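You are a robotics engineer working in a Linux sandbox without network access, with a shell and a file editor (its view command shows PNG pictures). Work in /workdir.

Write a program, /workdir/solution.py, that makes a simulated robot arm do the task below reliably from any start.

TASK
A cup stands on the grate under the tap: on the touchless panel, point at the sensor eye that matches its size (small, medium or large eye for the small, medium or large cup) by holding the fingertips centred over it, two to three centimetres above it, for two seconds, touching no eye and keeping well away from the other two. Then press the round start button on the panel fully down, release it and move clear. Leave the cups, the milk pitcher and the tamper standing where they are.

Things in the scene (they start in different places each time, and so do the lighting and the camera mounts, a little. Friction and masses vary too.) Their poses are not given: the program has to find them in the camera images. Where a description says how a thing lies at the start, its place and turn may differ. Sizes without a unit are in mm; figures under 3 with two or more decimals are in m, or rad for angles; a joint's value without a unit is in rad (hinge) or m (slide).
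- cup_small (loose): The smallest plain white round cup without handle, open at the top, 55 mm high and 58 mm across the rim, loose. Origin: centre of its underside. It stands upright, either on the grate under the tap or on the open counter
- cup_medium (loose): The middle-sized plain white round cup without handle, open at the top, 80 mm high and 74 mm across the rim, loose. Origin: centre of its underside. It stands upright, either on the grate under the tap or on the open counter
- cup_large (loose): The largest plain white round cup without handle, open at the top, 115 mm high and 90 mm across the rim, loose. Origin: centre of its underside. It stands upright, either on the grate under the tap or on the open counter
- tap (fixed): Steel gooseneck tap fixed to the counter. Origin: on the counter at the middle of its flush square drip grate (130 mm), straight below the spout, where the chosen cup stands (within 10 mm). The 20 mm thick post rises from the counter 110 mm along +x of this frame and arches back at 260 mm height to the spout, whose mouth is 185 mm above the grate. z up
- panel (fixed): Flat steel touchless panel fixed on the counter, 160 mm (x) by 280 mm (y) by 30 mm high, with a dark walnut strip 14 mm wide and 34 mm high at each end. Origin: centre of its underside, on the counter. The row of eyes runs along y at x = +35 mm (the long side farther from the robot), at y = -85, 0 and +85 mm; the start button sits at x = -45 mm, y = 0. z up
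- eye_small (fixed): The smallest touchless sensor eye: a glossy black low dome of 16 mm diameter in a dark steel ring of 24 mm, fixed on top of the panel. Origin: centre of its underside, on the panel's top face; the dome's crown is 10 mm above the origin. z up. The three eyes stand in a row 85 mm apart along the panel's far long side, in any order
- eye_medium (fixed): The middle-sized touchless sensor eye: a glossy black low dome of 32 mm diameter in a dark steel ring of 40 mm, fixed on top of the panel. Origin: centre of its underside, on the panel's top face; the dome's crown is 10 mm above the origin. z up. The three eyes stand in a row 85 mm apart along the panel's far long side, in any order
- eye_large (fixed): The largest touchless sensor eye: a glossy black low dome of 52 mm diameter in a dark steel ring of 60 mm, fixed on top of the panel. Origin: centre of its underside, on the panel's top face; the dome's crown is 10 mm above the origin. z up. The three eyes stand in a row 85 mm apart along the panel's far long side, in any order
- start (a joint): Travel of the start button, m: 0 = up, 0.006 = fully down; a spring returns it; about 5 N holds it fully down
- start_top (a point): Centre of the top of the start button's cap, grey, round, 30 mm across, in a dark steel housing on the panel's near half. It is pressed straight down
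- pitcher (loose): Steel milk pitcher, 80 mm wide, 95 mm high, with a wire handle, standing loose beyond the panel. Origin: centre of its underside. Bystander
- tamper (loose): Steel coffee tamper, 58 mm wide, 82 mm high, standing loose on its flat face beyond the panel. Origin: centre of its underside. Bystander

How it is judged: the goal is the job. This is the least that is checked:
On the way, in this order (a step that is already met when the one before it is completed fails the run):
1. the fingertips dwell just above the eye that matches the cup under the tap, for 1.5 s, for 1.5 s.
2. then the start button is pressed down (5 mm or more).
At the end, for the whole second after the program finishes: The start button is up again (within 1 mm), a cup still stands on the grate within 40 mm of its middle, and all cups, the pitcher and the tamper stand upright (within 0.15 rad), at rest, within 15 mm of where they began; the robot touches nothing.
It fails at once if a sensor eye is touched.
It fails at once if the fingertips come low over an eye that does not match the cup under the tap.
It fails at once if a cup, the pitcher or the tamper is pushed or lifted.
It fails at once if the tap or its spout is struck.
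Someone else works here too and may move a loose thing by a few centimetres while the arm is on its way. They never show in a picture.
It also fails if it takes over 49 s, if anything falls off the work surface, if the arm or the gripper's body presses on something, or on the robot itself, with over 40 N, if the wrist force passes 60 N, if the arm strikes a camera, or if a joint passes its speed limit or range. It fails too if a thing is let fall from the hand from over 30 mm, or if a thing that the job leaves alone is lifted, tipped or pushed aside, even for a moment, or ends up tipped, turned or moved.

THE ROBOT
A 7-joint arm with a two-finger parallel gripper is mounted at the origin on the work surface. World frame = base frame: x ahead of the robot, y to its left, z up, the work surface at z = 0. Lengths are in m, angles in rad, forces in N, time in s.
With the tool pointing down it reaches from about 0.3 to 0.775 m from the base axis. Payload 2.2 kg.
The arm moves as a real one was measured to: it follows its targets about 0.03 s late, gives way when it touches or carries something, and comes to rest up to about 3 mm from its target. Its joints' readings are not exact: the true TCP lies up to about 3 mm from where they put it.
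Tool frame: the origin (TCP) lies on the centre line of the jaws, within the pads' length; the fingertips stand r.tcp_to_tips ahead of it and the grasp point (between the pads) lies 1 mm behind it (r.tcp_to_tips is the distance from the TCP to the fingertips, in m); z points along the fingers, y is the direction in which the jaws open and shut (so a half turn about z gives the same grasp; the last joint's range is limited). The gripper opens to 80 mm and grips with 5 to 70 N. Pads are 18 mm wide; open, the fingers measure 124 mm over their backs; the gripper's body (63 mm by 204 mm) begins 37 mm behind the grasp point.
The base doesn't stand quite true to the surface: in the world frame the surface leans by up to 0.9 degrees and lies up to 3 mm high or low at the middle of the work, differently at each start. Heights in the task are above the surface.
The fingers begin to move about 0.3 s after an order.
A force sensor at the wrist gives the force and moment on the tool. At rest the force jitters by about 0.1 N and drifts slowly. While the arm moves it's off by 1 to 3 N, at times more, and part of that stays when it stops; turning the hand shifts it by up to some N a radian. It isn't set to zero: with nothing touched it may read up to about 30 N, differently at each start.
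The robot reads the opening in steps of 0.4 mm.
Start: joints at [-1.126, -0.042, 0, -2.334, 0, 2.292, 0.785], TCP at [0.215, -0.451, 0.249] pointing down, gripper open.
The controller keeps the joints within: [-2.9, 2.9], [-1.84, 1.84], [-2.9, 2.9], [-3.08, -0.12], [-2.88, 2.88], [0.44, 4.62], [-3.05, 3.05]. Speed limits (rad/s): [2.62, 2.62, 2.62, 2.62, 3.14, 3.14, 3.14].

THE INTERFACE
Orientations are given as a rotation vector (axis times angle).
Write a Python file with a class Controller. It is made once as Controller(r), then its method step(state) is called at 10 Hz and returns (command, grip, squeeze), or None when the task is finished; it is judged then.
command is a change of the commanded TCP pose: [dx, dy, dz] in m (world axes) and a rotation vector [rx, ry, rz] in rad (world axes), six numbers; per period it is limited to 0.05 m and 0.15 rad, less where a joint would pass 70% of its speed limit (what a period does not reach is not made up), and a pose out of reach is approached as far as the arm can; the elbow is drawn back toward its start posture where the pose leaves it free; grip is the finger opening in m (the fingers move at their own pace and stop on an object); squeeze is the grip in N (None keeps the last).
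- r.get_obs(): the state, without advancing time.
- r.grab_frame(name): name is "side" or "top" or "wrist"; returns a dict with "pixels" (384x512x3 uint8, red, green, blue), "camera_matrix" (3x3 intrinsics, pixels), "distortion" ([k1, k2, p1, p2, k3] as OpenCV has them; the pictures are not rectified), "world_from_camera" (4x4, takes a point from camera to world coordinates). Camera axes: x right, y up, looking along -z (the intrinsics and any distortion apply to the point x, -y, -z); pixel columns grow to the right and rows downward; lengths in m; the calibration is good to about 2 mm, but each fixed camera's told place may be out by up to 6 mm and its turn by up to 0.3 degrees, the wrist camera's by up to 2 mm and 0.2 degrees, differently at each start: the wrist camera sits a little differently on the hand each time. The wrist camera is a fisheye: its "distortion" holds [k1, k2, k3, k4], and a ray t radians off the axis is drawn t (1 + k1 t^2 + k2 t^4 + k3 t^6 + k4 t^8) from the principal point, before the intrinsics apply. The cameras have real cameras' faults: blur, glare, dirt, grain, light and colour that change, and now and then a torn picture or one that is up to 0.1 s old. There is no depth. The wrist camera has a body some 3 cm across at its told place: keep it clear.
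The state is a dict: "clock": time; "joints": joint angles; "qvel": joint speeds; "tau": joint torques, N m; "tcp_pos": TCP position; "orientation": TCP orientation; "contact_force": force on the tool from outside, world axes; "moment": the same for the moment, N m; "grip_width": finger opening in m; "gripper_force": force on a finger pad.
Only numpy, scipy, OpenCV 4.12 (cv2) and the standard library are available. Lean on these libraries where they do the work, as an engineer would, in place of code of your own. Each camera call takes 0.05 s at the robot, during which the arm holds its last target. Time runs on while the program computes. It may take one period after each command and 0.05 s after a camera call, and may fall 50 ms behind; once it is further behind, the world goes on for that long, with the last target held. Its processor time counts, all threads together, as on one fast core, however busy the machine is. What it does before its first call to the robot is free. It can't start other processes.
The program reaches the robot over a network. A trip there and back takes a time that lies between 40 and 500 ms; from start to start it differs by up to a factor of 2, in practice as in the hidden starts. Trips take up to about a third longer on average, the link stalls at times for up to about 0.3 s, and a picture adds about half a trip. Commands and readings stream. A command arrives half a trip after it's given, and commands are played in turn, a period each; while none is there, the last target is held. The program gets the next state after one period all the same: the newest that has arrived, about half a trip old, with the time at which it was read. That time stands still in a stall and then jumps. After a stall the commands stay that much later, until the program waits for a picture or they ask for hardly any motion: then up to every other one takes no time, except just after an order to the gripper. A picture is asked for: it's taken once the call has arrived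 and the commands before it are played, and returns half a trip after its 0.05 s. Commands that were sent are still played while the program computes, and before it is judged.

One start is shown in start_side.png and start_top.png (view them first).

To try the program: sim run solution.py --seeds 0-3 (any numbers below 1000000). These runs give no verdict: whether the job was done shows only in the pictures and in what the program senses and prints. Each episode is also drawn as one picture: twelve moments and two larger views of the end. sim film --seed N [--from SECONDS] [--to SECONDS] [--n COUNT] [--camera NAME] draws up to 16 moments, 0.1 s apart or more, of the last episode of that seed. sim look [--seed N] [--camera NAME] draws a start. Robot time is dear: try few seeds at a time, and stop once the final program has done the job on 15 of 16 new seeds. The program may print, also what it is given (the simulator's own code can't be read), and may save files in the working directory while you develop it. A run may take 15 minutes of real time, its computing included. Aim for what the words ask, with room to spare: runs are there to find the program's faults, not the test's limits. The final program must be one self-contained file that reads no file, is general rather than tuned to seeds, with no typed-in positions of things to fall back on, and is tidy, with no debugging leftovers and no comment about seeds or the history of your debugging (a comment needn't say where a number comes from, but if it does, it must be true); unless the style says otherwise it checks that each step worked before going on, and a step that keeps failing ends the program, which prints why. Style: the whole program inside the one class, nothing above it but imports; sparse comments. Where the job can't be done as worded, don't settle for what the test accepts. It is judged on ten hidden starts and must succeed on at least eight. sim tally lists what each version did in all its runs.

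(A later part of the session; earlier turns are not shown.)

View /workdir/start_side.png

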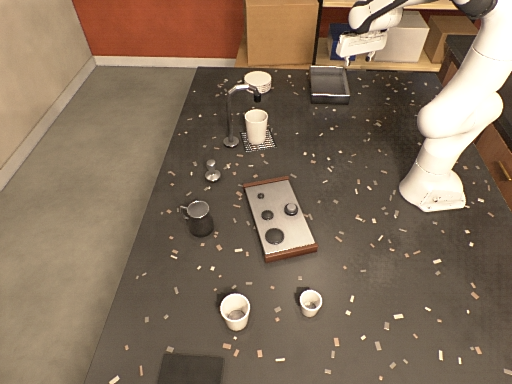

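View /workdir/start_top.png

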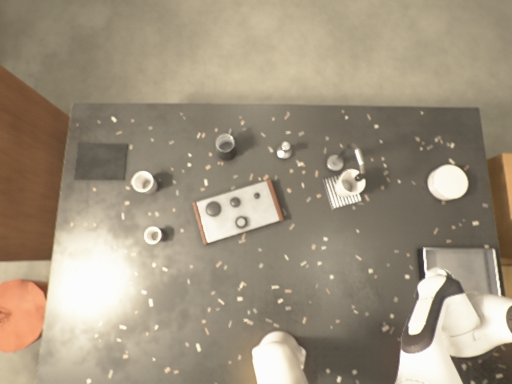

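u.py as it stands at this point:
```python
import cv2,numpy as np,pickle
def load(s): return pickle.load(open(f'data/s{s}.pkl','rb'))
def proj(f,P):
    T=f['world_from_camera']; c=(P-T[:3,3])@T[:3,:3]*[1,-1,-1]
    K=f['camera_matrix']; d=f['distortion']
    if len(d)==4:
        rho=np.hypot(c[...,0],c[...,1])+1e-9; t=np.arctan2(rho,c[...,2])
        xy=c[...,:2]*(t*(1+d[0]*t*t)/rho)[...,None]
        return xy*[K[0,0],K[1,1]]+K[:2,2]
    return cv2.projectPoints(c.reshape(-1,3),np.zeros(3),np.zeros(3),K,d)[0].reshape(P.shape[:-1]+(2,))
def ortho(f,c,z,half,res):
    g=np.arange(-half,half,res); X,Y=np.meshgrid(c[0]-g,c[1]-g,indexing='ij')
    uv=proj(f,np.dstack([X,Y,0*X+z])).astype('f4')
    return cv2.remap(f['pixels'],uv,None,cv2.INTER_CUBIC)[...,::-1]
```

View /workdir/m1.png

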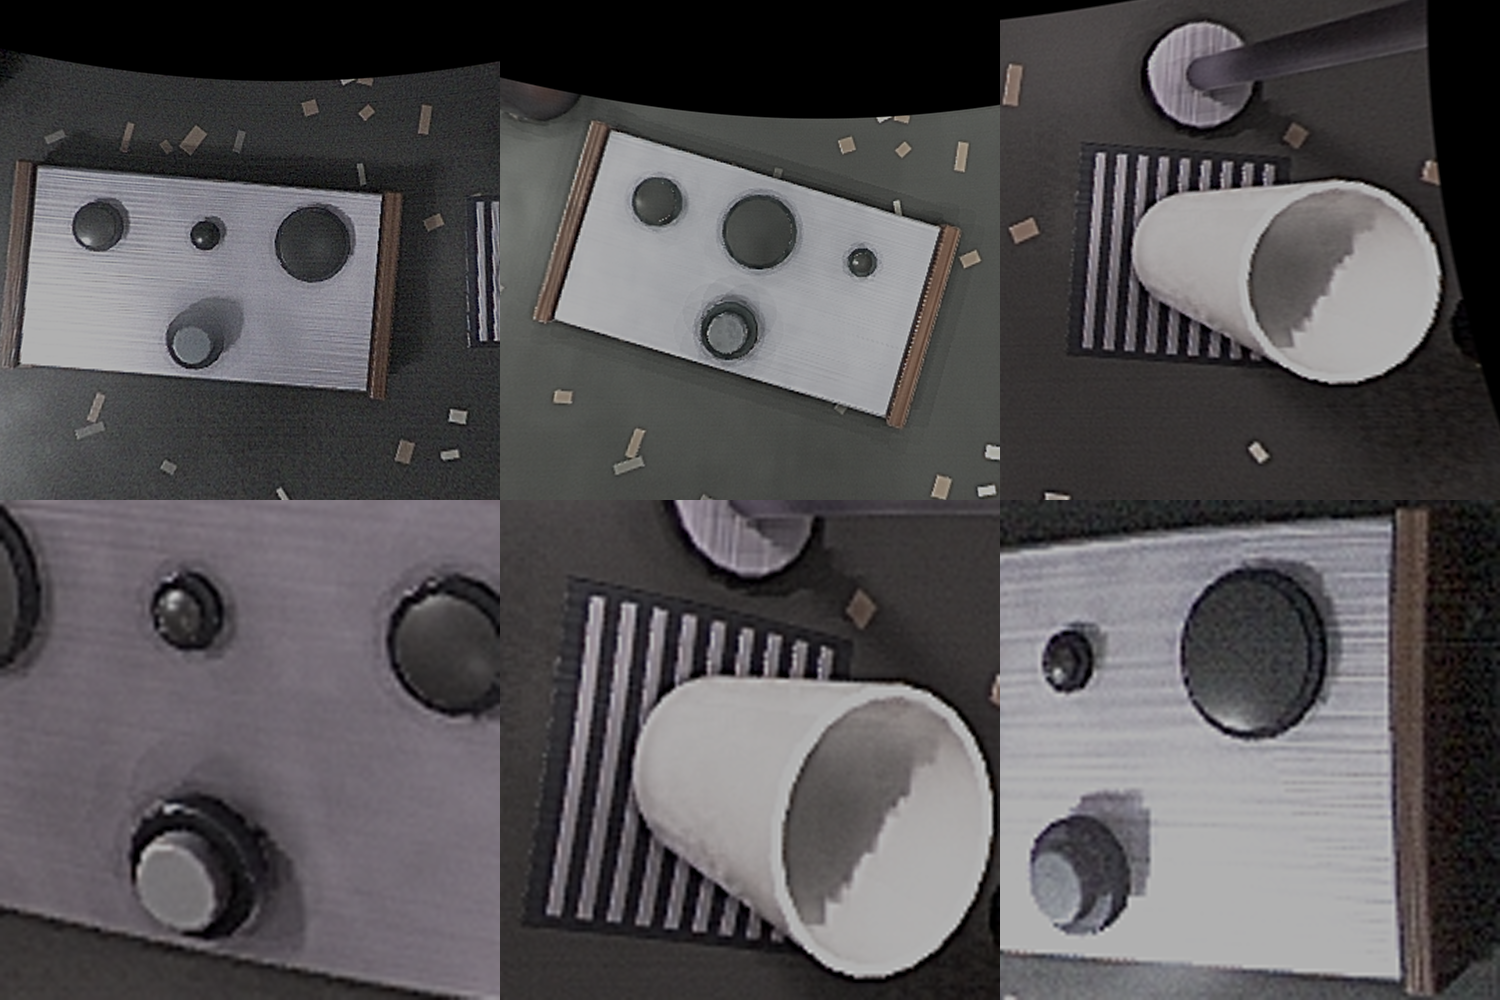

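```bash
cd /workdir; cat > solution.py <<'E'
import itertools

import cv2
import numpy as np
from scipy.ndimage import maximum_filter
from scipy.optimize import least_squares
from scipy.spatial.transform import Rotation


class Controller:
    """Finds the cup under the tap, points at the matching eye, then presses start.

    Every picture is rectified onto the counter plane, where a level outline at any height
    is only shifted and scaled; the known shapes are matched to its edges there.
    """

    class Abort(Exception):
        pass

    SIZES = ("small", "medium", "large")
    CUP_RADIUS = (0.029, 0.037, 0.045)
    CUP_HEIGHT = (0.055, 0.080, 0.115)
    CUP_TAPER = 0.72
    GRATE_HALF, GRATE_PITCH = 0.065, 0.013
    POST_OFFSET, FOOT_RADIUS, TAP_HEIGHT = 0.110, 0.032, 0.27
    PANEL_HALF, PANEL_TOP = (0.080, 0.140), 0.030
    EYE_X, EYE_Y, EYE_HEIGHT = 0.035, (-0.085, 0.0, 0.085), 0.010
    RING_RADIUS = (0.012, 0.020, 0.030)
    BUTTON_X = -0.045
    REACH = 0.80

    def __init__(self, r):
        self.r = r

    # ---- pictures ----

    @staticmethod
    def project(frame, points):
        pose, matrix, lens = frame["world_from_camera"], frame["camera_matrix"], frame["distortion"]
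        local = (points - pose[:3, 3]) @ pose[:3, :3] * [1, -1, -1]
        ahead = local[:, 2] > 0.4 * np.linalg.norm(local, axis=1)
        local[~ahead] = [2, 2, 1]
        model = cv2.fisheye if len(lens) == 4 else cv2
        pixels = model.projectPoints(local[:, None], np.zeros(3), np.zeros(3), matrix, lens)[0][:, 0]
        pixels[~ahead] = -1e3
        return pixels

    def rectify(self, frame, centre, half, cell, blur):
        """The picture on the plane z = 0 (columns along x, rows along y), with its edge field."""
        nodes = 2 * int(half / cell / 8) + 3
        count = 8 * nodes
        axis = (np.arange(nodes) - (nodes - 1) / 2) * 8 * cell
        x, y = np.meshgrid(centre[0] + axis, centre[1] + axis)
        lookup = self.project(frame, np.c_[x.ravel(), y.ravel(), np.zeros(x.size)])
        lookup = cv2.resize(lookup.reshape(nodes, nodes, 2).astype(np.float32), (count, count))
        grey = cv2.remap(frame["grey"], lookup, None, cv2.INTER_CUBIC, borderMode=cv2.BORDER_REPLICATE)
        height, width = frame["grey"].shape
        seen = np.all((lookup > 1) & (lookup < [width - 2, height - 2]), axis=2)
        smooth = cv2.GaussianBlur(grey, (0, 0), blur / cell)
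        slope = np.dstack(np.gradient(smooth)[::-1]) * seen[..., None]
        size = np.linalg.norm(slope, axis=2, keepdims=True)
        floor = 4 * np.median(size[seen]) + 1e-3 if seen.any() else 1.0
        return dict(grey=grey, slope=slope, edges=(slope / np.hypot(size, floor)).astype(np.float32),
                    origin=np.asarray(centre[:2]) - (count - 1) / 2 * cell, cell=cell,
                    camera=frame["world_from_camera"][:3, 3])

    @staticmethod
    def flatten(view, xy, z):
        """Where a point at height z shows on the rectified plane."""
        camera = view["camera"]
        return camera[:2] + (xy - camera[:2]) * (camera[2] / (camera[2] - np.asarray(z)))[..., None]

    @staticmethod
    def sample(view, layer, xy):
        lookup = ((xy - view["origin"]) / view["cell"]).astype(np.float32)
        return cv2.remap(view[layer], lookup, None, cv2.INTER_LINEAR)

    def match(self, view, xy, normals):
        """Mean agreement of each row of outline points with edges that brighten along the normals."""
        return np.einsum("...i,...i", self.sample(view, "edges", xy), normals).mean(axis=-1)

    @staticmethod
    def unit(angle):
        return np.stack([np.cos(angle), np.sin(angle)], axis=-1)

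    def circle(self, count):
        return self.unit(np.arange(count) * 2 * np.pi / count)

    @staticmethod
    def turn(xy, yaw):
        return np.asarray(xy) @ np.array([[np.cos(yaw), np.sin(yaw)], [-np.sin(yaw), np.cos(yaw)]])

    @staticmethod
    def grid(centre, half, step):
        axis = np.arange(-round(half / step), round(half / step) + 1) * step
        return np.stack(np.meshgrid(centre[0] + axis, centre[1] + axis), axis=-1).reshape(-1, 2)

    # ---- cups and tap ----

    def cup_scores(self, view, places, size):
        """Match of a cup's silhouette, the hull of its base and rim, at each place."""
        height, camera_z = self.CUP_HEIGHT[size], view["camera"][2]
        base, rim = places[:, None], self.flatten(view, places, height)[:, None]
        r_base = self.CUP_RADIUS[size] * self.CUP_TAPER
        r_rim = self.CUP_RADIUS[size] * camera_z / (camera_z - height)
        lean = rim - base
        heading = np.arctan2(lean[..., 1], lean[..., 0])
        tangent = np.arccos(np.clip((r_base - r_rim) / (np.linalg.norm(lean, axis=-1) + 1e-9), -1, 1))
        # Sides that do not show collapse onto the rim.
        shows = (tangent < np.pi)[..., None]
        base, r_base = np.where(shows, base, rim), np.where(shows, r_base, r_rim)
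        on_rim, on_base, on_side = np.linspace(-1, 1, 20), np.linspace(-0.7, 0.7, 6), [0.25, 0.5, 0.75]
        angles = np.hstack([tangent * on_rim, np.pi + (np.pi - tangent) * on_base,
                            tangent * np.repeat([1, -1], 3)])
        level = np.r_[np.ones(20), np.zeros(6), on_side, on_side][:, None]
        outward = self.unit(heading + angles)
        outline = base + level * (rim - base) + (r_base + level * (r_rim - r_base)) * outward
        return self.match(view, outline, -outward)

    def find_cups(self, views):
        """Places of the small, medium and large cup: the best three that do not overlap."""
        step = 0.005
        places = self.grid((self.REACH / 2, 0), self.REACH * 0.75, step)
        side = round(np.sqrt(len(places)))
        inside = (np.linalg.norm(places, axis=1) < self.REACH + 0.05) & (places[:, 0] > 0.2)
        options = []
        for size in range(3):
            total = np.zeros((side, side))
            for view in views:
                scores = np.zeros(len(places))
                scores[inside] = self.cup_scores(view, places[inside], size)
                scores = scores.reshape(side, side)
                total += 0.9 * maximum_filter(scores, 3) + 0.1 * scores
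            peaks = np.flatnonzero(total == maximum_filter(total, 9))
            peaks = peaks[np.argsort(-total.flat[peaks])[:6]]
            options.append([(total.flat[i] / len(views), places[i]) for i in peaks])
        self.options = options
        apart = [trio for trio in itertools.product(*options)
                 if all(np.linalg.norm(a[1] - b[1]) > 0.06 for a, b in itertools.combinations(trio, 2))]
        best = max(apart, key=lambda trio: sum(score for score, _ in trio))
        return np.array([place for _, place in best]), np.array([score for score, _ in best])

    def grate_bars(self, views, place):
        """How strongly the grate's bars show around a place, and their direction."""
        offsets = self.grid((0, 0), self.GRATE_HALF + 0.01, 0.002)
        headings = np.radians(np.arange(-90, 90, 2))
        waves = np.exp(2j * np.pi / self.GRATE_PITCH * (self.unit(headings + np.pi / 2) @ offsets.T))
        power = 0
        for view in views:
            side = round(np.sqrt(len(offsets)))
            patch = self.sample(view, "grey", (place + offsets).reshape(side, side, 2))
            patch -= cv2.GaussianBlur(patch, (0, 0), 3)
            amplitude = np.abs(waves @ patch.ravel())
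            power += amplitude / (amplitude.mean() + 1e-9)
        return power.max() / len(views), headings[power.argmax()]

    def find_post(self, views, cup, heading):
        """The tap's foot lies along the bars, on one side of the grate or the other."""
        places = np.vstack([self.grid(cup + sign * self.POST_OFFSET * self.unit(heading), 0.04, 0.003)
                            for sign in (1, -1)])
        ring = self.circle(32)
        scores = sum(self.match(view, self.flatten(view, places[:, None] + self.FOOT_RADIUS * ring, 0.008), -ring)
                     for view in views)
        return places[scores.argmax()], scores.max() / len(views)

    # ---- panel ----

    def border_outline(self, spacing):
        half_x, half_y = self.PANEL_HALF
        points, normals = [], []
        for sign in (1, -1):
            for y in np.linspace(-half_y + 0.01, half_y - 0.01, round(2 * half_y / spacing)):
                points.append((sign * half_x, y))
                normals.append((-sign, 0))
            for x in np.linspace(-half_x + 0.01, half_x - 0.01, round(2 * half_x / spacing)):
                points.append((x, sign * half_y))
                normals.append((0, -sign))
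        return np.array(points), np.array(normals, float)

    def ring_outline(self, slot, size, count):
        ring = self.circle(count)
        return [self.EYE_X, self.EYE_Y[slot]] + self.RING_RADIUS[size] * ring, ring

    def outline_scores(self, view, outline, places, yaw, z):
        points, normals = outline
        xy = self.flatten(view, places[:, None] + self.turn(points, yaw), z)
        return self.match(view, xy, self.turn(normals, yaw))

    def search_panel(self, views, places, yaws):
        """Best (x, y, yaw) of the panel's bright face, and its score."""
        outline = self.border_outline(0.025)
        scores = np.array([sum(self.outline_scores(view, outline, places, yaw, self.PANEL_TOP) for view in views)
                           for yaw in yaws])
        i, j = np.unravel_index(scores.argmax(), scores.shape)
        return np.r_[places[j], yaws[i]], scores.max() / len(views)

    def polish_panel(self, view, panel):
        return self.search_panel([view], self.grid(panel, 0.02, 0.002), panel[2] + np.radians(np.arange(-5, 6)))

    def ring_table(self, view, panel):
        """Match of each ring size (columns) at each slot (rows)."""
        places = self.grid(panel, 0.003, 0.001)
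        return np.array([[self.outline_scores(view, self.ring_outline(slot, size, 32), places, panel[2],
                                              self.PANEL_TOP + 0.002).max()
                          for size in range(3)] for slot in range(3)])

    @staticmethod
    def eye_order(table):
        """The size at each slot, and its lead over the next best order."""
        ranked = sorted(((table[range(3), order].sum(), order) for order in itertools.permutations(range(3))),
                        reverse=True)
        return ranked[0][1], ranked[0][0] - ranked[1][0]

    @staticmethod
    def on_panel(pose, points):
        """Panel points in the world; pose is x, y, z, yaw and two small tilts."""
        return pose[:3] + Rotation.from_euler("zxy", pose[3:6]).apply(points)

    def fit_panel(self, views, panel, order):
        """Full pose from the border and ring edges; also the share of edge points that agree."""
        outlines = [self.border_outline(0.005)] + [self.ring_outline(slot, size, 30 + 10 * size)
                                                   for slot, size in enumerate(order)]
        heights = np.concatenate([np.full(len(points), self.PANEL_TOP + (0.002 if i else 0))
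                                  for i, (points, _) in enumerate(outlines)])
        points = np.c_[np.vstack([points for points, _ in outlines]), heights]
        normals = np.vstack([normals for _, normals in outlines])

        def shown(view, pose):
            world = self.on_panel(pose, points)
            return self.flatten(view, world[:, :2], world[:, 2])

        def residuals(guess):
            # One bias per view takes up the bright face bleeding into its dark surroundings.
            gaps = [(np.sum((shown(view, guess) - edge) * across, axis=1) + bias)[good] / 0.0005
                    for view, (edge, good), bias in zip(views, found, guess[6:])]
            return np.concatenate(gaps + [guess[4:6] / 0.003, guess[6:] / 0.0005])

        pose = np.r_[panel[:2], 0, panel[2], 0, 0, np.zeros(len(views))]
        for span in (0.007, 0.004, 0.0025):
            across = self.turn(normals, pose[3])
            steps = np.arange(-span, span, 0.0002)
            found = []
            for view in views:
                rays = shown(view, pose)[:, None] + steps[:, None] * across[:, None]
                peak = np.einsum("nki,ni->nk", self.sample(view, "slope", rays), across).argmax(axis=1)
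                edge = rays[np.arange(len(rays)), peak]
                clear = np.sum(self.sample(view, "edges", edge[:, None])[:, 0] * across, axis=1) > 0.6
                found.append((edge, clear & (peak > 0) & (peak < len(steps) - 1)))
            fit = least_squares(residuals, pose, loss="soft_l1" if span > 0.005 else "cauchy", x_scale=0.001)
            pose = fit.x
        self.fit = fit; self.found=found; self.pts=points
        return pose, np.sum(np.abs(fit.fun[:-2 - len(views)]) < 2.5) / (len(points) * len(views))
E
cat > t.py <<'E'
from u import *
import time,sys
from solution import Controller
from scipy.spatial.transform import Rotation as R
np.set_printoptions(precision=3,suppress=True,linewidth=150)
c=Controller(None)
def merge(fs):
    f=dict(fs[-1]); f['grey']=np.median([x['pixels'].mean(2) for x in fs],0).astype('f4'); return f
ims=[]
for s in (0,1,2,4,5,6):
    L=load(s); print('=====',s)
    for f in L[6:10:2]:
        st=f['st']; print('  mount',1000*R.from_rotvec(st['orientation']).inv().apply(f['world_from_camera'][:3,3]-st['tcp_pos']))
    t=time.process_time()
    F=[merge(L[0:6:2]),merge(L[1:6:2])]
    V=[c.rectify(f,(.5,0),.8,.002,.002) for f in F]
    t1=time.process_time()
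    cups,sc=c.find_cups(V); t2=time.process_time()
    for o in c.options: print('  ',[(round(a,2),*np.round(b,2).tolist()) for a,b in [(float(a),b) for a,b in o[:4]]])
    print(cups.ravel(),sc)
    g=[c.grate_bars(V,p) for p in cups]; print('grate',np.array(g).ravel()); k=np.argmax([x[0] for x in g])
    print('post',c.find_post(V,cups[k],g[k][1]))
    t3=time.process_time()
    V2=[c.rectify(f,(.5,0),.8,.004,.005) for f in F]
    P=c.grid((.4,0),.6,.01); P=P[(np.linalg.norm(P,axis=1)<.8)&(P[:,0]>.25)]
    pan,ps=c.search_panel(V2,P,np.radians(np.arange(-70,71,5))); t4=time.process_time()
    print('panel',pan,ps,'times',t1-t,t2-t1,t3-t2,t4-t3)
    for v in V:
        p,q=c.polish_panel(v,pan); print(p,q,c.eye_order(c.ring_table(v,p)))
    W=merge(L[8:10]); w=c.rectify(W,pan,.24,.001,.001)
    p,q=c.polish_panel(w,pan); o=c.eye_order(c.ring_table(w,p)); print('wrist',p,q,o)
    t=time.process_time(); pose,sh=c.fit_panel([w],p,o[0]); print(pose*1000,sh,time.process_time()-t)
    for W in (merge(L[6:8]),merge(L[8:10])):
        w=c.rectify(W,cups[k],.3,.001,.0012)
        print('wrist cup',k,np.array([c.cup_scores(w,c.grid(cups[k],.05,.002),z).max() for z in range(3)]),c.grate_bars([w],cups[k]),c.find_post([w],cups[k],g[k][1]))
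E
python3 t.py
```

```text
===== 0
  mount [ 77.711  23.92  -83.136]
  mount [ 77.936  23.952 -83.083]
   [(0.97, 0.51, -0.39), (0.69, 0.82, -0.02), (0.59, 0.4, 0.06), (0.57, 0.58, -0.46)]
   [(0.91, 0.56, 0.48), (0.6, 0.47, 0.24), (0.54, 0.75, 0.22), (0.51, 0.42, 0.1)]
   [(0.94, 0.32, 0.42), (0.5, 0.47, 0.24), (0.47, 0.41, 0.05), (0.4, 0.59, -0.48)]
[ 0.51  -0.39   0.555  0.475  0.325  0.415] [0.974 0.907 0.94 ]
grate [ 8.607 -0.733  1.805  0.454  1.491 -0.977]
post (array([ 0.589, -0.47 ]), np.float64(0.8246054706377284))
panel [ 0.48   0.14  -0.349] 0.9519343347471896 times 0.9268011220000001 2.51037287 0.402924187 1.2999105379999998
[ 0.48   0.142 -0.332] 0.9393626516117193 ((1, 0, 2), np.float64(1.445991565627295))
[ 0.488  0.14  -0.332] 0.9921502277847428 ((1, 0, 2), np.float64(0.510652955126643))
wrist [ 0.48   0.144 -0.332] 0.9447151948007905 ((1, 0, 2), np.float64(1.3648499594486165))
[ 479.416  145.116   -2.903 -337.858   23.708    4.236   -0.244] 0.8141891891891891 0.05648981299999978
wrist cup 0 [0.469 0.362 0.351] (np.float64(7.994264933828445), np.float64(-0.7330382858376184)) (array([ 0.592, -0.473]), np.float64(0.7319702799623001))
wrist cup 0 [0.27  0.17  0.151] (np.float64(9.038539305182688), np.float64(-0.7330382858376184)) (array([ 0.422, -0.346]), np.float64(0.1767360941535075))
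===== 1
  mount [ 77.71   23.919 -83.134]
  mount [ 77.937  23.962 -83.085]
   [(0.89, 0.62, 0.44), (0.52, 0.73, 0.02), (0.52, 0.5, 0.09), (0.5, 0.45, 0.24)]
   [(0.88, 0.52, -0.3), (0.44, 0.75, 0.17), (0.42, 0.5, 0.08), (0.38, 0.55, -0.24)]
   [(0.92, 0.41, 0.46), (0.38, 0.39, 0.06), (0.38, 0.52, -0.26), (0.38, 0.49, 0.12)]
[ 0.62   0.445  0.525 -0.3    0.41   0.455] [0.892 0.88  0.919]
grate [ 2.289  0.384  6.681 -0.279  1.735  0.977]
post (array([ 0.628, -0.339]), np.float64(0.5810659143874212))
panel [0.52  0.2   0.349] 0.9233575905476833 times 0.5953384740000001 1.3697997599999994 0.3960469960000008 1.6032416879999989
[0.52  0.194 0.314] 0.9290042727873838 ((0, 2, 1), np.float64(1.3744724964744048))
[0.514 0.202 0.314] 0.9939360761138825 ((0, 2, 1), np.float64(0.6350536904397952))
wrist [0.522 0.184 0.314] 0.6741591241954275 ((0, 1, 2), np.float64(0.03788953628976033))
[521.14  187.497  -4.231 319.585  18.823   1.132   0.345] 0.5405405405405406 0.07667124700000016
wrist cup 1 [0.697 0.807 0.556] (np.float64(6.060476049604274), np.float64(-0.2792526803190927)) (array([ 0.631, -0.336]), np.float64(0.5486270785253494))
wrist cup 1 [0.346 0.91  0.262] (np.float64(7.382034389197121), np.float64(-0.24434609527920614)) (array([ 0.631, -0.336]), np.float64(0.9074458595902959))
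===== 2
  mount [ 77.701  23.934 -83.142]
  mount [ 77.958  23.372 -83.063]
   [(0.93, 0.59, 0.45), (0.56, 0.78, 0.0), (0.51, 0.43, 0.04), (0.45, 0.48, 0.22)]
   [(0.88, 0.59, -0.29), (0.56, 0.75, 0.2), (0.5, 0.44, 0.06), (0.44, 0.48, 0.21)]
   [(0.92, 0.45, 0.47), (0.42, 0.43, 0.02), (0.41, 0.44, 0.06), (0.4, 0.48, 0.19)]
[ 0.59  0.45  0.59 -0.29  0.45  0.47] [0.93  0.876 0.919]
grate [ 2.78   1.466  6.648 -0.244  1.691  1.501]
post (array([ 0.694, -0.317]), np.float64(0.7784889067398832))
panel [ 0.5    0.11  -0.262] 0.9249530038019698 times 0.5434459079999989 1.4154321670000005 0.4432935570000005 1.5286798190000006
[ 0.502  0.116 -0.297] 0.9493820736062024 ((2, 0, 1), np.float64(0.4613811807376127))
[ 0.5    0.102 -0.297] 0.885811048656633 ((2, 0, 1), np.float64(0.8509468491235914))
wrist [ 0.496  0.1   -0.279] 0.8066471845572856 ((2, 0, 1), np.float64(1.3002579465610948))
[ 492.711  105.469   -6.547 -282.507    7.623   -2.958    0.395] 0.9121621621621622 0.06172211099999814
wrist cup 1 [0.598 0.767 0.562] (np.float64(8.096414909378439), np.float64(-0.20943951023931956)) (array([ 0.658, -0.305]), np.float64(0.1998789898071678))
wrist cup 1 [0.265 0.711 0.286] (np.float64(9.994145454031733), np.float64(-0.24434609527920614)) (array([ 0.688, -0.317]), np.float64(0.8746578445441588))
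===== 4
  mount [ 77.699  23.943 -83.138]
  mount [ 77.931  24.098 -83.084]
   [(0.9, 0.39, 0.41), (0.63, 0.73, 0.03), (0.51, 0.72, -0.29), (0.5, 0.52, 0.11)]
   [(0.84, 0.62, -0.32), (0.56, 0.73, 0.21), (0.48, 0.5, -0.01), (0.46, 0.54, 0.14)]
   [(0.91, 0.48, 0.5), (0.43, 0.53, 0.1), (0.43, 0.54, 0.14), (0.38, 0.6, -0.29)]
[ 0.39   0.41   0.615 -0.315  0.48   0.5  ] [0.901 0.841 0.914]
grate [ 1.773 -1.361  6.573  0.349  2.07   1.326]
post (array([ 0.727, -0.307]), np.float64(0.8211967746576103))
panel [ 0.56   0.03  -0.262] 0.9339655354268472 times 0.5977656290000013 2.6903587159999987 0.4408433719999998 1.6853198660000004
[ 0.558  0.028 -0.297] 0.8328952604992343 ((0, 2, 1), np.float64(1.1983978951042282))
[ 0.56   0.032 -0.297] 0.991404302886532 ((0, 2, 1), np.float64(0.44226475766122153))
wrist [ 0.566  0.048 -0.297] 0.7108029823606768 ((1, 2, 0), np.float64(0.01301078170967851))
[ 565.778   48.526   -3.167 -288.566    1.95    -3.005    0.059] 0.5405405405405406 0.07867384700000102
wrist cup 1 [0.568 0.781 0.556] (np.float64(5.753308691909917), np.float64(0.3141592653589793)) (array([ 0.506, -0.314]), np.float64(0.2082708574147356))
wrist cup 1 [0.339 0.513 0.298] (np.float64(7.362428492128411), np.float64(0.3490658503988659)) (array([ 0.733, -0.304]), np.float64(0.40790745213074586))
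===== 5
  mount [ 77.724  23.889 -83.136]
  mount [ 77.933  23.957 -83.084]
   [(0.97, 0.44, 0.46), (0.68, 0.75, 0.0), (0.52, 0.55, -0.34), (0.51, 0.64, -0.26)]
   [(0.96, 0.56, 0.43), (0.56, 0.7, 0.26), (0.52, 0.56, -0.21), (0.49, 0.55, -0.32)]
   [(0.85, 0.56, -0.26), (0.41, 0.42, 0.14), (0.41, 0.44, 0.3), (0.37, 0.55, -0.2)]
[ 0.445  0.46   0.56   0.43   0.555 -0.255] [0.966 0.955 0.846]
grate [ 1.8    0.942  1.81  -0.14   7.818 -0.07 ]
post (array([ 0.662, -0.257]), np.float64(0.8405053870350792))
panel [ 0.47   0.22  -0.175] 0.917194128391516 times 0.5845408789999986 2.717454139000001 0.4401970839999976 1.626949529000001
[ 0.466  0.23  -0.157] 0.9080863850331283 ((1, 0, 2), np.float64(0.2854956497383203))
[ 0.466  0.218 -0.157] 0.9930722117485329 ((1, 0, 2), np.float64(0.7486768554653684))
wrist [ 0.468  0.216 -0.14 ] 0.5754446255165417 ((1, 0, 2), np.float64(1.2038704678397696))
[ 466.146  223.604   -5.816 -147.255   11.985    0.201    0.376] 0.7905405405405406 0.06462528900000208
wrist cup 2 [0.5   0.575 0.616] (np.float64(3.956822413152927), np.float64(-0.06981317007977318)) (array([ 0.668, -0.26 ]), np.float64(0.3375114316517091))
wrist cup 2 [0.464 0.38  0.735] (np.float64(9.050353360935377), np.float64(-0.06981317007977318)) (array([ 0.665, -0.257]), np.float64(0.8512461567895853))
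===== 6
  mount [ 77.727  23.884 -83.13 ]
  mount [ 77.936  23.953 -83.085]
   [(0.94, 0.4, 0.44), (0.63, 0.73, 0.02), (0.62, 0.51, -0.24), (0.58, 0.63, -0.24)]
   [(0.9, 0.52, 0.54), (0.61, 0.71, 0.25), (0.48, 0.48, -0.01), (0.44, 0.52, -0.22)]
   [(0.91, 0.52, -0.25), (0.42, 0.49, 0.07), (0.4, 0.5, 0.14), (0.39, 0.48, -0.02)]
[ 0.4    0.435  0.515  0.535  0.52  -0.25 ] [0.941 0.898 0.905]
grate [1.732 0.873 1.927 0.07  5.714 0.   ]
post (array([ 0.636, -0.25 ]), np.float64(0.8770587932650161))
panel [ 0.53   0.04  -0.087] 0.9466809637920977 times 0.5744354779999981 2.950776403999999 0.3481832639999993 1.4186846270000046
[ 0.528  0.038 -0.087] 0.9741657047189951 ((2, 0, 1), np.float64(1.5591143542387962))
[ 0.526  0.036 -0.087] 0.9540915917330361 ((2, 0, 1), np.float64(0.928779323165934))
wrist [ 0.528  0.04  -0.087] 0.8886872914257457 ((2, 0, 1), np.float64(1.5377405272926508))
[526.505  39.709  -2.495 -81.681   8.244   0.76    0.598] 0.8716216216216216 0.08614676999999915
wrist cup 2 [0.604 0.504 0.813] (np.float64(5.1656462912918535), np.float64(0.0)) (array([ 0.639, -0.247]), np.float64(0.6867513881741494))
wrist cup 2 [0.402 0.311 0.747] (np.float64(8.255726233878809), np.float64(0.03490658503988659)) (array([ 0.639, -0.247]), np.float64(0.8681597186629195))
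```

```bash
cd /workdir; cat > t2.py <<'E'
from u import *
from solution import Controller
from scipy.spatial.transform import Rotation as R
np.set_printoptions(precision=2,suppress=True,linewidth=150)
c=Controller(None)
def merge(fs):
    f=dict(fs[-1]); f['grey']=np.median([x['pixels'].mean(2) for x in fs],0).astype('f4'); return f
init={0:((.48,.144,-.335),(1,0,2)),1:((.519,.2,.315),(0,2,1)),2:((.493,.105,-.283),(2,0,1)),4:((.56,.034,-.29),(0,2,1)),5:((.466,.223,-.147),(1,0,2)),6:((.527,.04,-.082),(2,0,1))}
ims=[]
for s,(p,o) in init.items():
    L=load(s); W=merge(L[8:10]); w=c.rectify(W,p,.24,.001,.001)
    pose,sh=c.fit_panel([w],np.array(p),o); print(s,pose*1000,sh)
    g=np.arange(-.17,.17,.00045); X,Y=np.meshgrid(-g[130:-130],-g,indexing='ij')
    uv=proj(W,c.on_panel(pose,np.c_[X.ravel(),Y.ravel(),0*X.ravel()+.03])).reshape(X.shape+(2,)).astype('f4')
    im=cv2.remap(W['pixels'],uv,None,cv2.INTER_CUBIC)[...,::-1].copy()
    for q in c.pts: cv2.circle(im,(int(round((-q[1]-g[0])/.00045)),int(round((-q[0]-g[130])/.00045))),1,(0,0,255),-1)
    ims.append(im)
    e,good=c.found[0]; r=np.full(len(good),np.nan); r[good]=c.fit.fun[:good.sum()]*.5
    print([np.nanmedian(x).round(2).item() for x in np.split(r,np.cumsum([56,32,56,32]+[30+10*k for k in o])[:-1])],o)
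cv2.imwrite('m1.png',np.vstack([np.hstack(ims[i:i+2]) for i in (0,2,4)]))
E
python3 t2.py
```

View /workdir/m1.png

```text
0 [ 479.39  145.12   -2.93 -337.96   23.96    3.88   -0.27] 0.8141891891891891
[-0.0, 0.01, 0.02, -0.29, -0.76, -0.15, 0.23] (1, 0, 2)
1 [516.85 199.72  -3.3  321.11  -1.18   9.9    0.73] 0.8648648648648649
[0.23, -0.16, 0.22, -0.2, 0.41, -0.2, 0.06] (0, 2, 1)
2 [ 492.74  105.43   -6.48 -282.27    7.23   -3.22    0.4 ] 0.9054054054054054
[0.12, -0.2, -0.08, -0.24, 0.21, 0.3, 0.07] (2, 0, 1)
4 [ 560.76   33.56   -4.91 -288.2     2.71   13.1     0.06] 0.9391891891891891
[0.15, -0.28, 0.16, -0.25, -0.03, -0.03, 0.05] (0, 2, 1)
5 [ 466.39  223.24   -5.16 -146.47   10.62   -0.49    0.5 ] 0.8074324324324325
[0.27, -0.19, -0.04, -0.25, -0.38, -0.14, 0.21] (1, 0, 2)
6 [526.54  39.73  -2.38 -81.46   7.67   0.46   0.63] 0.8783783783783784
[-0.14, -0.04, -0.05, -0.08, 0.32, 0.65, 0.27] (2, 0, 1)
```

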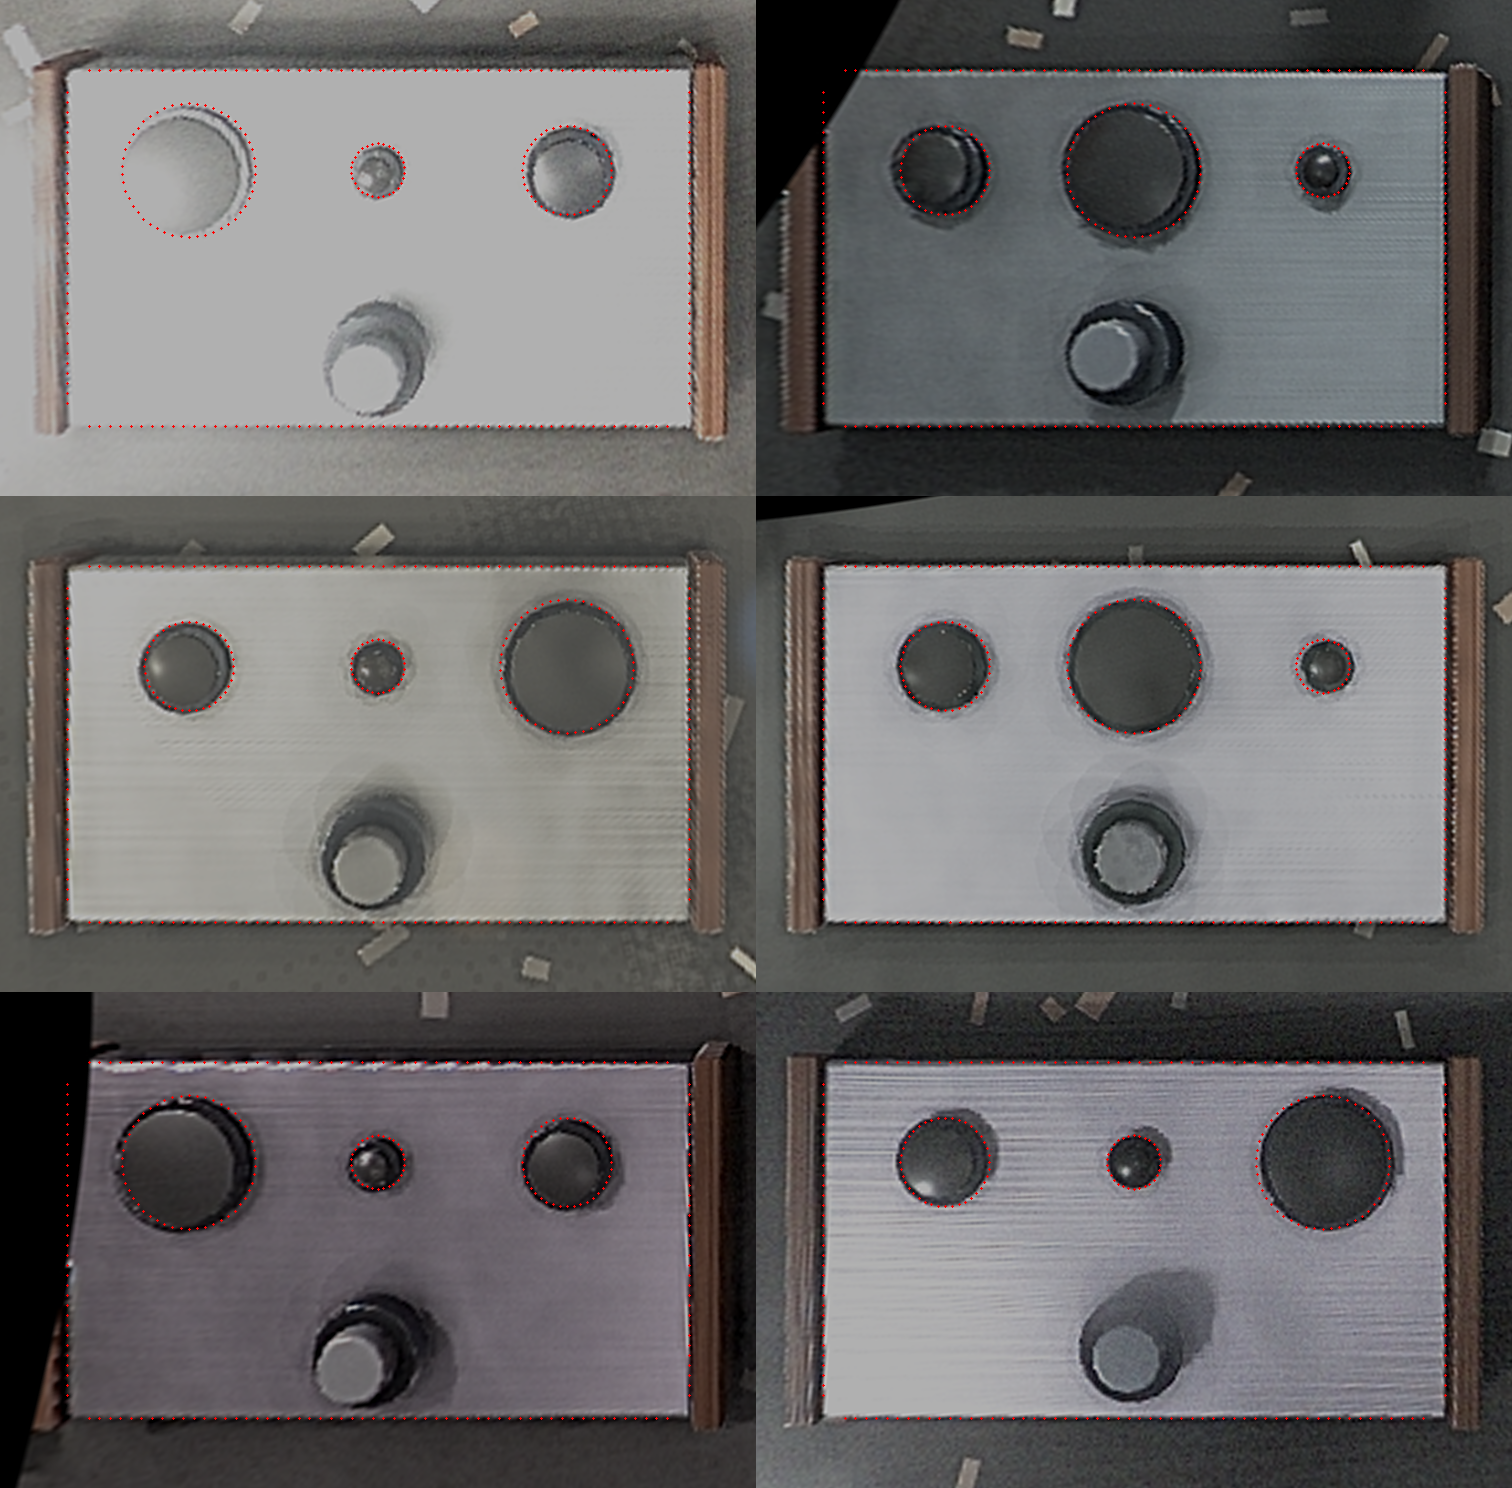

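```bash
cd /workdir; python3 - <<'E'
s=open('solution.py').read()
s=s.replace("        self.options = options\n","").replace("        self.fit = fit; self.found=found; self.pts=points\n","")
head_old=s[s.index("    REACH = 0.80\n"):s.index("    # ---- pictures ----")]
head='''    REACH = 0.80

    # Boxes (centre, half size) that the gripper's body and the camera take up in plan; x along the tool's.
    HAND_BOXES = (((0, 0), (0.032, 0.102)), ((0, 0), (0.05, 0.05)), ((0.06, -0.024), (0.04, 0.025)))
    BODY_ABOVE_TIPS = 0.046
    TRAVEL_Z, LOOK_Z, BUTTON_APPROACH_Z = 0.32, 0.15, 0.070
    HOVER, DWELL = 0.025, 2.2
    PRESS_FORCE, BUMP_FORCE = 9.0, 25.0
    PERIOD, TRIES = 0.1, 3

    def __init__(self, r):
        self.r = r
        self.job = self.run()

    def step(self, state):
        self.state = state
        try:
            return next(self.job), 0.0, 20.0
        except StopIteration:
            return None
        except self.Abort as reason:
            print("stopped:", reason)
            return None

    # ---- the job ----

    def run(self):
        self.target = self.tips()
        self.attitude = Rotation.from_rotvec(self.state["orientation"])
        scene = yield from self.attempt(self.survey, "the cups, the tap and the panel could not be made out")
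        yield from self.move(np.r_[self.target[:2], self.TRAVEL_Z], None)
        yield from self.attempt(self.confirm_cup, "the cup under the tap could not be confirmed", scene)
        for height in (self.TRAVEL_Z, self.LOOK_Z):
            yield from self.attempt(self.locate_panel, "the panel's eyes could not be located", scene, height)
        print(f"pointing at the {self.SIZES[scene['size']]} eye")
        yield from self.point(scene)
        yield from self.attempt(self.press, "the start button did not go fully down", scene["pose"])
        print("start pressed and released")

    def attempt(self, action, failure, *args):
        for trial in range(self.TRIES):
            result = yield from action(trial, *args)
            if result:
                return result
        raise self.Abort(failure)

    def survey(self, trial):
        """Cups, tap and panel, roughly, from the two fixed cameras."""
        yield np.zeros(6)
        frames = [self.photograph(name, 3) for name in ("side", "top")]
        middle, half = (self.REACH / 2, 0), self.REACH
        views = [self.rectify(frame, middle, half, 0.002, 0.002) for frame in frames]
        cups, cup_scores = self.find_cups(views)
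        bars = np.array([self.grate_bars(views, cup) for cup in cups])
        size = bars[:, 0].argmax()
        post = self.find_post(views, cups[size], bars[size, 1])

        places = self.grid(middle, half, 0.012)
        coarse = [self.rectify(frame, middle, half, 0.004, 0.005) for frame in frames]
        panel, panel_score = self.search_panel(coarse, places[self.in_reach(places)],
                                               np.radians(np.arange(-66, 67, 6)), 0.025)
        rings = sum(self.ring_table(view, self.polish_panel(view, panel)) for view in views)
        if cup_scores.min() < 0.5 or panel_score < 0.6:
            return None
        size_scores = np.mean([self.size_scores(view, cups[size], 0.012)[0] for view in views], axis=0)
        return dict(cups=cups, size=size, size_scores=size_scores, heading=bars[size, 1], post=post,
                    panel=panel, rings=rings)

    def confirm_cup(self, trial, scene):
        """From beside the spout, the wrist camera must see the grate and agree on the cup's size."""
        if trial:
            scene.update((yield from self.survey(trial)) or {})
        size, heading = scene["size"], scene["heading"]
        cup = scene["cups"][size]
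        side = np.sign(self.turn(scene["panel"][:2] - cup, -heading)[1])
        offset = ((-0.02, 0.18 * side), (-0.05, 0.11 * side), (-0.03, -0.14 * side))[trial]
        spot = cup + self.turn(offset, heading)
        spot *= min(1, 0.70 / np.linalg.norm(spot))
        yield from self.move(np.r_[spot, self.TRAVEL_Z], heading)
        yield from self.settle()
        view = self.rectify(self.photograph("wrist", 2), cup, 0.3, 0.001, 0.0012)
        scores, places = self.size_scores(view, cup, 0.05)
        if scores[size] > 0.6:
            scene["cups"][size] = places[size]
        return self.grate_bars([view], cup)[0] > 3.5 and np.argmax(scores + scene["size_scores"]) == size

    def locate_panel(self, trial, scene, height):
        """The panel's pose and the order of its eyes, with the hand inside the panel's outline."""
        panel = scene["panel"]
        offset = ((-0.02, 0.02), (-0.01, -0.02), (-0.025, 0.035))[trial]
        yield from self.move(np.r_[panel[:2] + self.turn(offset, panel[2]), height + 0.02 * trial], panel[2])
        yield from self.settle()
        frame = self.photograph("wrist", 3)
        soft, sharp = (self.rectify(frame, panel, 0.25, cell, cell) for cell in (0.002, 0.0008))
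        rough = self.polish_panel(soft, panel)
        rings = scene["rings"] + self.ring_table(soft, rough)
        order, lead = self.eye_order(rings)
        pose, agreeing = self.fit_panel(sharp, rough, order)
        if lead < 0.8 or agreeing < 0.55 or abs(pose[2]) > 0.015:
            return False
        scene.update(panel=pose[[0, 1, 3]], rings=rings, order=order, pose=pose)
        return True

    def point(self, scene):
        slot = scene["order"].index(scene["size"])
        hover = self.on_panel(scene["pose"], [self.EYE_X, self.EYE_Y[slot],
                                              self.PANEL_TOP + self.EYE_HEIGHT + self.HOVER])
        above = np.r_[hover[:2], self.LOOK_Z]
        yaw = self.clearest_yaw(scene, hover)
        yield from self.move(self.target, yaw)
        yield from self.move(above, yaw)
        yield from self.move(hover, yaw, speed=0.08)
        yield from self.attempt(self.dwell, "the fingertips would not hold still over the eye", hover)
        yield from self.move(above, yaw)
        yield from self.move(np.r_[self.button(scene["pose"])[:2], self.LOOK_Z], yaw)

    def dwell(self, trial, hover):
        yield from self.trim(hover)
        start = self.state["clock"]
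        while self.state["clock"] < start + self.DWELL:
            if np.linalg.norm(self.tips() - hover) > 0.002 or self.state["grip_width"] > 0.004:
                return False
            yield np.zeros(6)
        return True

    def clearest_yaw(self, scene, hover):
        """The least turn of the hand that leaves room around the tap and tall cups, even if one is moved."""
        body_z = hover[2] - scene["pose"][2] + self.BODY_ABOVE_TIPS
        tall = [(cup, radius) for cup, radius, height in zip(scene["cups"], self.CUP_RADIUS, self.CUP_HEIGHT)
                if height > body_z - 0.02]
        tall += [(place, 0.02) for place in np.linspace(scene["cups"][scene["size"]], scene["post"], 5)]

        def room(yaw):
            return min(np.linalg.norm(np.maximum(np.abs(self.turn(place - hover[:2], -yaw) - centre) - half, 0))
                       - radius for place, radius in tall for centre, half in self.HAND_BOXES)

        bearing = np.arctan2(hover[1], hover[0])
        yaws = [yaw for yaw in scene["panel"][2] + np.radians([0, 30, -30, 60, -60, 90, -90])
                if abs(yaw - bearing) < 2.0]
        best = max(yaws, key=lambda yaw: min(room(yaw), 0.08))
        if room(best) < 0.01:
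            raise self.Abort("there is no room for the hand over the eye")
        return best

    def button(self, pose):
        return self.on_panel(pose, [self.BUTTON_X, 0, self.BUTTON_APPROACH_Z])

    def press(self, trial, pose):
        """Feel down until the button bottoms out, then release it and rise clear."""
        start = self.button(pose)
        clear = np.r_[start[:2], self.LOOK_Z]
        yield from self.move(clear, pose[3])
        yield from self.move(start, pose[3], speed=0.1)
        yield from self.trim(start)
        rest = yield from self.mean_force()
        floor = pose[2] + self.PANEL_TOP
        trace, load = [], 0.0
        while load < self.PRESS_FORCE and self.target[2] > floor:
            yield from self.advance([0, 0, -0.0007 if load < 2 else -0.0004])
            load = self.state["contact_force"][2] - rest
            trace.append((self.tips()[2], load))
        load = (yield from self.mean_force()) - rest
        self.trace = trace + [(self.tips()[2], load)]
        yield from self.move(start, pose[3], speed=0.04)
        yield from self.move(clear, pose[3])
        yield from self.settle()
        return load > 7

    # ---- motion ----

    def tips(self):
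        return self.state["tcp_pos"] + Rotation.from_rotvec(self.state["orientation"]).apply(
            [0, 0, self.r.tcp_to_tips])

    def advance(self, shift, spin=(0, 0, 0)):
        self.target = self.target + shift
        self.attitude = Rotation.from_rotvec(spin) * self.attitude
        yield np.r_[shift, spin]

    def move(self, goal, yaw, speed=0.2):
        """Ease the fingertips along a line, pointing down; a yaw of None keeps the attitude."""
        attitude = self.attitude if yaw is None else Rotation.from_euler("xz", [np.pi, yaw])
        shift, spin = goal - self.target, (attitude * self.attitude.inv()).as_rotvec()
        duration = max(np.linalg.norm(shift) / speed, np.linalg.norm(spin) / 0.8)
        if duration < 1e-4:
            return
        count = int(duration / self.PERIOD) + 2
        shares = np.sin(np.pi * (np.arange(count) + 0.5) / count)
        force = np.array(self.state["contact_force"])
        for share in shares / shares.sum():
            yield from self.advance(shift * share, spin * share)
            if shift[2] < 0.005 and np.linalg.norm(self.state["contact_force"] - force) > self.BUMP_FORCE:
                for _ in range(5):
                    yield from self.advance(-shift / max(count, 5), -spin / max(count, 5))
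                raise self.Abort("the hand bumped into something")

    def settle(self):
        """Wait for fresh readings that show the arm at rest by its target."""
        still = 0
        for _ in range(40):
            clock, tips = self.state["clock"], self.tips()
            yield np.zeros(6)
            if self.state["clock"] > clock:
                resting = np.linalg.norm(self.tips() - tips) < 0.0004 and np.abs(self.state["qvel"]).max() < 0.02
                still = still + 1 if resting and np.linalg.norm(self.tips() - self.target) < 0.006 else 0
            if still == 2:
                return
        raise self.Abort("the arm did not reach its target")

    def trim(self, goal):
        """Take out what is left between the resting fingertips and the goal."""
        yield from self.settle()
        for _ in range(2):
            error = goal - self.tips()
            if np.linalg.norm(error) < 0.0008:
                return
            yield from self.advance(error)
            yield from self.wait(0.4)
            yield from self.settle()

    def wait(self, seconds):
        end = self.state["clock"] + seconds
        while self.state["clock"] < end:
            yield np.zeros(6)

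    def mean_force(self):
        readings = []
        for _ in range(4):
            yield np.zeros(6)
            readings.append(self.state["contact_force"][2])
        return np.mean(readings)

'''
s=s.replace(head_old,head)
s=s.replace('''    # ---- pictures ----

''','''    # ---- pictures ----

    def photograph(self, name, count):
        """Several pictures merged, against grain and torn frames."""
        frames = [self.r.grab_frame(name) for _ in range(count)]
        grey = np.median([frame["pixels"].mean(axis=2) for frame in frames], axis=0)
        return dict(frames[-1], grey=grey.astype(np.float32))

''')
s=s.replace('''    # ---- cups and tap ----
''','''    def in_reach(self, places):
        distance = np.linalg.norm(places, axis=1)
        return (distance > 0.25) & (distance < self.REACH + 0.05) & (places[:, 0] > 0.15)

    # ---- cups and tap ----
''')
s=s.replace('''        step = 0.005
        places = self.grid((self.REACH / 2, 0), self.REACH * 0.75, step)
''','''        places = self.grid((self.REACH / 2, 0), self.REACH * 0.9, 0.005)
''').replace("inside = (np.linalg.norm(places, axis=1) < self.REACH + 0.05) & (places[:, 0] > 0.2)","inside = self.in_reach(places)")
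s=s.replace('''    def find_cups(''','''    def size_scores(self, view, cup, span):
        """The best match of each size of cup near a place, and where it is."""
        places = self.grid(cup, span, 0.002)
        scores = np.array([self.cup_scores(view, places, size) for size in range(3)])
        return scores.max(axis=1), places[scores.argmax(axis=1)]

    def find_cups(''')
s=s.replace("return places[scores.argmax()], scores.max() / len(views)\n\n    # ---- panel","return places[scores.argmax()]\n\n    # ---- panel")
a=s.index("    def search_panel("); b=s.index("    def ring_table(")
s=s[:a]+'''    def search_panel(self, views, places, yaws, spacing):
        """Best (x, y, yaw) of the panel's bright face, and its score."""
        outline = self.border_outline(spacing)
        scores = np.array([sum(self.outline_scores(view, outline, places, yaw, self.PANEL_TOP) for view in views)
                           for yaw in yaws])
        i, j = np.unravel_index(scores.argmax(), scores.shape)
        return np.r_[places[j], yaws[i]], scores.max() / len(views)

    def polish_panel(self, view, panel):
        """The pose near a rough one at which the border and a ring at every slot match best."""
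        places, yaws = self.grid(panel, 0.026, 0.002), panel[2] + np.radians(np.arange(-6, 7))

        def score(outline, yaw):
            return self.outline_scores(view, outline, places, yaw, self.PANEL_TOP)

        border = self.border_outline(0.02)
        rings = [[self.ring_outline(slot, size, 12) for size in range(3)] for slot in range(3)]
        scores = np.array([3 * score(border, yaw)
                           + sum(np.max([score(ring, yaw) for ring in slot], axis=0) for slot in rings)
                           for yaw in yaws])
        i, j = np.unravel_index(scores.argmax(), scores.shape)
        return np.r_[places[j], yaws[i]]

'''+s[b:]
a=s.index("        def shown(view, pose)")
s=s[:a].replace("def fit_panel(self, views,","def fit_panel(self, view,")+'''        def shown(pose):
            world = self.on_panel(pose, points)
            return self.flatten(view, world[:, :2], world[:, 2])

        def residuals(guess, edge, across, good):
            # The seventh unknown takes up the bright face bleeding into its dark surroundings.
            gaps = np.sum((shown(guess) - edge) * across, axis=1) + guess[6]
            return np.r_[gaps[good] / 0.0005, guess[4:6] / 0.004, guess[6] / 0.0005]

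        pose = np.r_[panel[:2], 0, panel[2], 0, 0, 0]
        for span, loss in ((0.007, "soft_l1"), (0.004, "cauchy"), (0.0025, "cauchy")):
            across = self.turn(normals, pose[3])
            steps = np.arange(-span, span, 0.0002)
            rays = shown(pose)[:, None] + steps[:, None] * across[:, None]
            peak = np.einsum("nki,ni->nk", self.sample(view, "slope", rays), across).argmax(axis=1)
            edge = rays[np.arange(len(rays)), peak]
            distinct = np.sum(self.sample(view, "edges", edge[:, None])[:, 0] * across, axis=1) > 0.6
            good = distinct & (peak > 0) & (peak < len(steps) - 1)
            fit = least_squares(residuals, pose, loss=loss, x_scale=0.001, args=(edge, across, good))
            pose = fit.x
        return pose, np.sum(np.abs(fit.fun[:-3]) < 2.5) / len(points)
'''
open('solution.py','w').write(s)
E
cat > mkdev.py <<'E'
import sys
s=open('solution.py').read().replace('class Controller:','class Base:')
s+='''
import pickle,time
TOUCH=%s
np.set_printoptions(precision=3,suppress=True,linewidth=200)
class Controller(Base):
    def __init__(s,r):
        super().__init__(r); s.frames=[]; s.states=[]; s.trace=[]; s.rec={}
    def step(s,st):
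        s.states.append(dict(st,target=getattr(s,'target',None)))
        o=super().step(st)
        if o is None: pickle.dump(dict(frames=s.frames,states=s.states,trace=s.trace,rec=s.rec),open('data/new%%d.pkl'%%time.time_ns(),'wb'))
        return o
    def photograph(s,n,c):
        f=super().photograph(n,c); s.frames.append(dict(f,name=n,clock=s.state['clock'])); return f
    def find_cups(s,v):
        o=super().find_cups(v); print('cups',o[0].ravel(),o[1]); return o
    def grate_bars(s,v,p):
        o=super().grate_bars(v,p); print('bars',np.array(o),end='; '); return o
    def size_scores(s,*a):
        o=super().size_scores(*a); print('sizes',o[0],o[1][o[0].argmax()]); return o
    def search_panel(s,*a):
        o=super().search_panel(*a); print('panel',o[0],round(o[1],2)); return o
    def eye_order(s,t):
        o=super().eye_order(t); print('order',o[0],round(o[1],2),end=' '); return o
    def fit_panel(s,*a):
        o=super().fit_panel(*a); print('t=%%.1f fit'%%s.state['clock'],(o[0]*1000).round(1),round(o[1],2)); return o
    def clearest_yaw(s,sc,h):
        s.rec.update(scene=sc,hover=h); o=super().clearest_yaw(sc,h); print('turn',round(o-sc['panel'][2],2)); return o
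    def dwell(s,t,h):
        o=yield from super().dwell(t,h); print('t=%%.1f dwell'%%s.state['clock'],o,(s.tips()-h)*1000)
        return o
    def press(s,t,pose):
        o=yield from super().press(t,pose)
        tr=np.array(s.trace); print('press',o,'bottom z-face %%.1f load %%.1f'%%((tr[-1,0]-s.on_panel(pose,[s.BUTTON_X,0,.03])[2])*1000,tr[-1,1]))
        if TOUCH:
            sl=s.rec['scene']['order'].index(s.rec['scene']['size'])
            p=s.on_panel(pose,[-.045,.075 if sl==2 else -.075,.03])
            yield from s.move(np.r_[p[:2],.15],pose[3]); yield from s.move(p+[0,0,.007],pose[3],.12); yield from s.settle()
            f0=yield from s.mean_force(); T=[]
            while s.state['contact_force'][2]-f0<5 and s.target[2]>p[2]-.012:
                yield from s.advance([0,0,-.0005])
            f=yield from s.mean_force()
            print('TOUCH face z - vision: %%.1f mm at %%.1f N'%%((s.tips()[2]-p[2])*1000,f-f0))
            yield from s.move(p+[0,0,.06],pose[3])
        return o
'''%(len(sys.argv)>1)
open('dev.py','w').write(s)
E
cat > go.sh <<'E'
for s in "$@"; do sim run dev.py --seeds $s; mv data/new*.pkl data/r$s.pkl; done
E
python3 mkdev.py touch; bash go.sh 6 0
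```

```text
seed 6: ran (11.07 s, 1.9 s of it while the program computed)
  peaks (forces smoothed over 0.04 s; joint_speed as a share of its limit): {'wrist_N': 2.6, 'joint_speed': 0.23}
  printed:
    cups [ 0.4    0.435  0.515  0.535  0.52  -0.25 ] [0.937 0.892 0.9  ]
    bars [1.576 0.663]; bars [1.86 0.07]; bars [6.131 0.   ]; panel [ 0.532  0.036 -0.105] 0.89
    sizes [0.661 0.429 0.974] [ 0.52 -0.25]
    sizes [0.373 0.372 0.826] [ 0.52 -0.25]
    stopped: the arm did not reach its target
seed 6 drawn, picture: /workdir/pics/film_8_6.png
1 run
seed 0: ran (10.07 s, 0.95 s of it while the program computed)
  peaks (forces smoothed over 0.04 s; joint_speed as a share of its limit): {'wrist_N': 2.56, 'joint_speed': 0.23}
  printed:
    cups [ 0.51  -0.39   0.555  0.475  0.325  0.415] [0.976 0.916 0.947]
    bars [ 8.698 -0.733]; bars [1.858 0.454]; bars [1.526 0.454]; panel [ 0.484  0.144 -0.314] 0.94
    sizes [0.986 0.298 0.24 ] [ 0.506 -0.388]
    sizes [0.989 0.697 0.303] [ 0.51  -0.396]
    stopped: the arm did not reach its target
seed 0 drawn, picture: /workdir/pics/film_9_0.png
1 run
```

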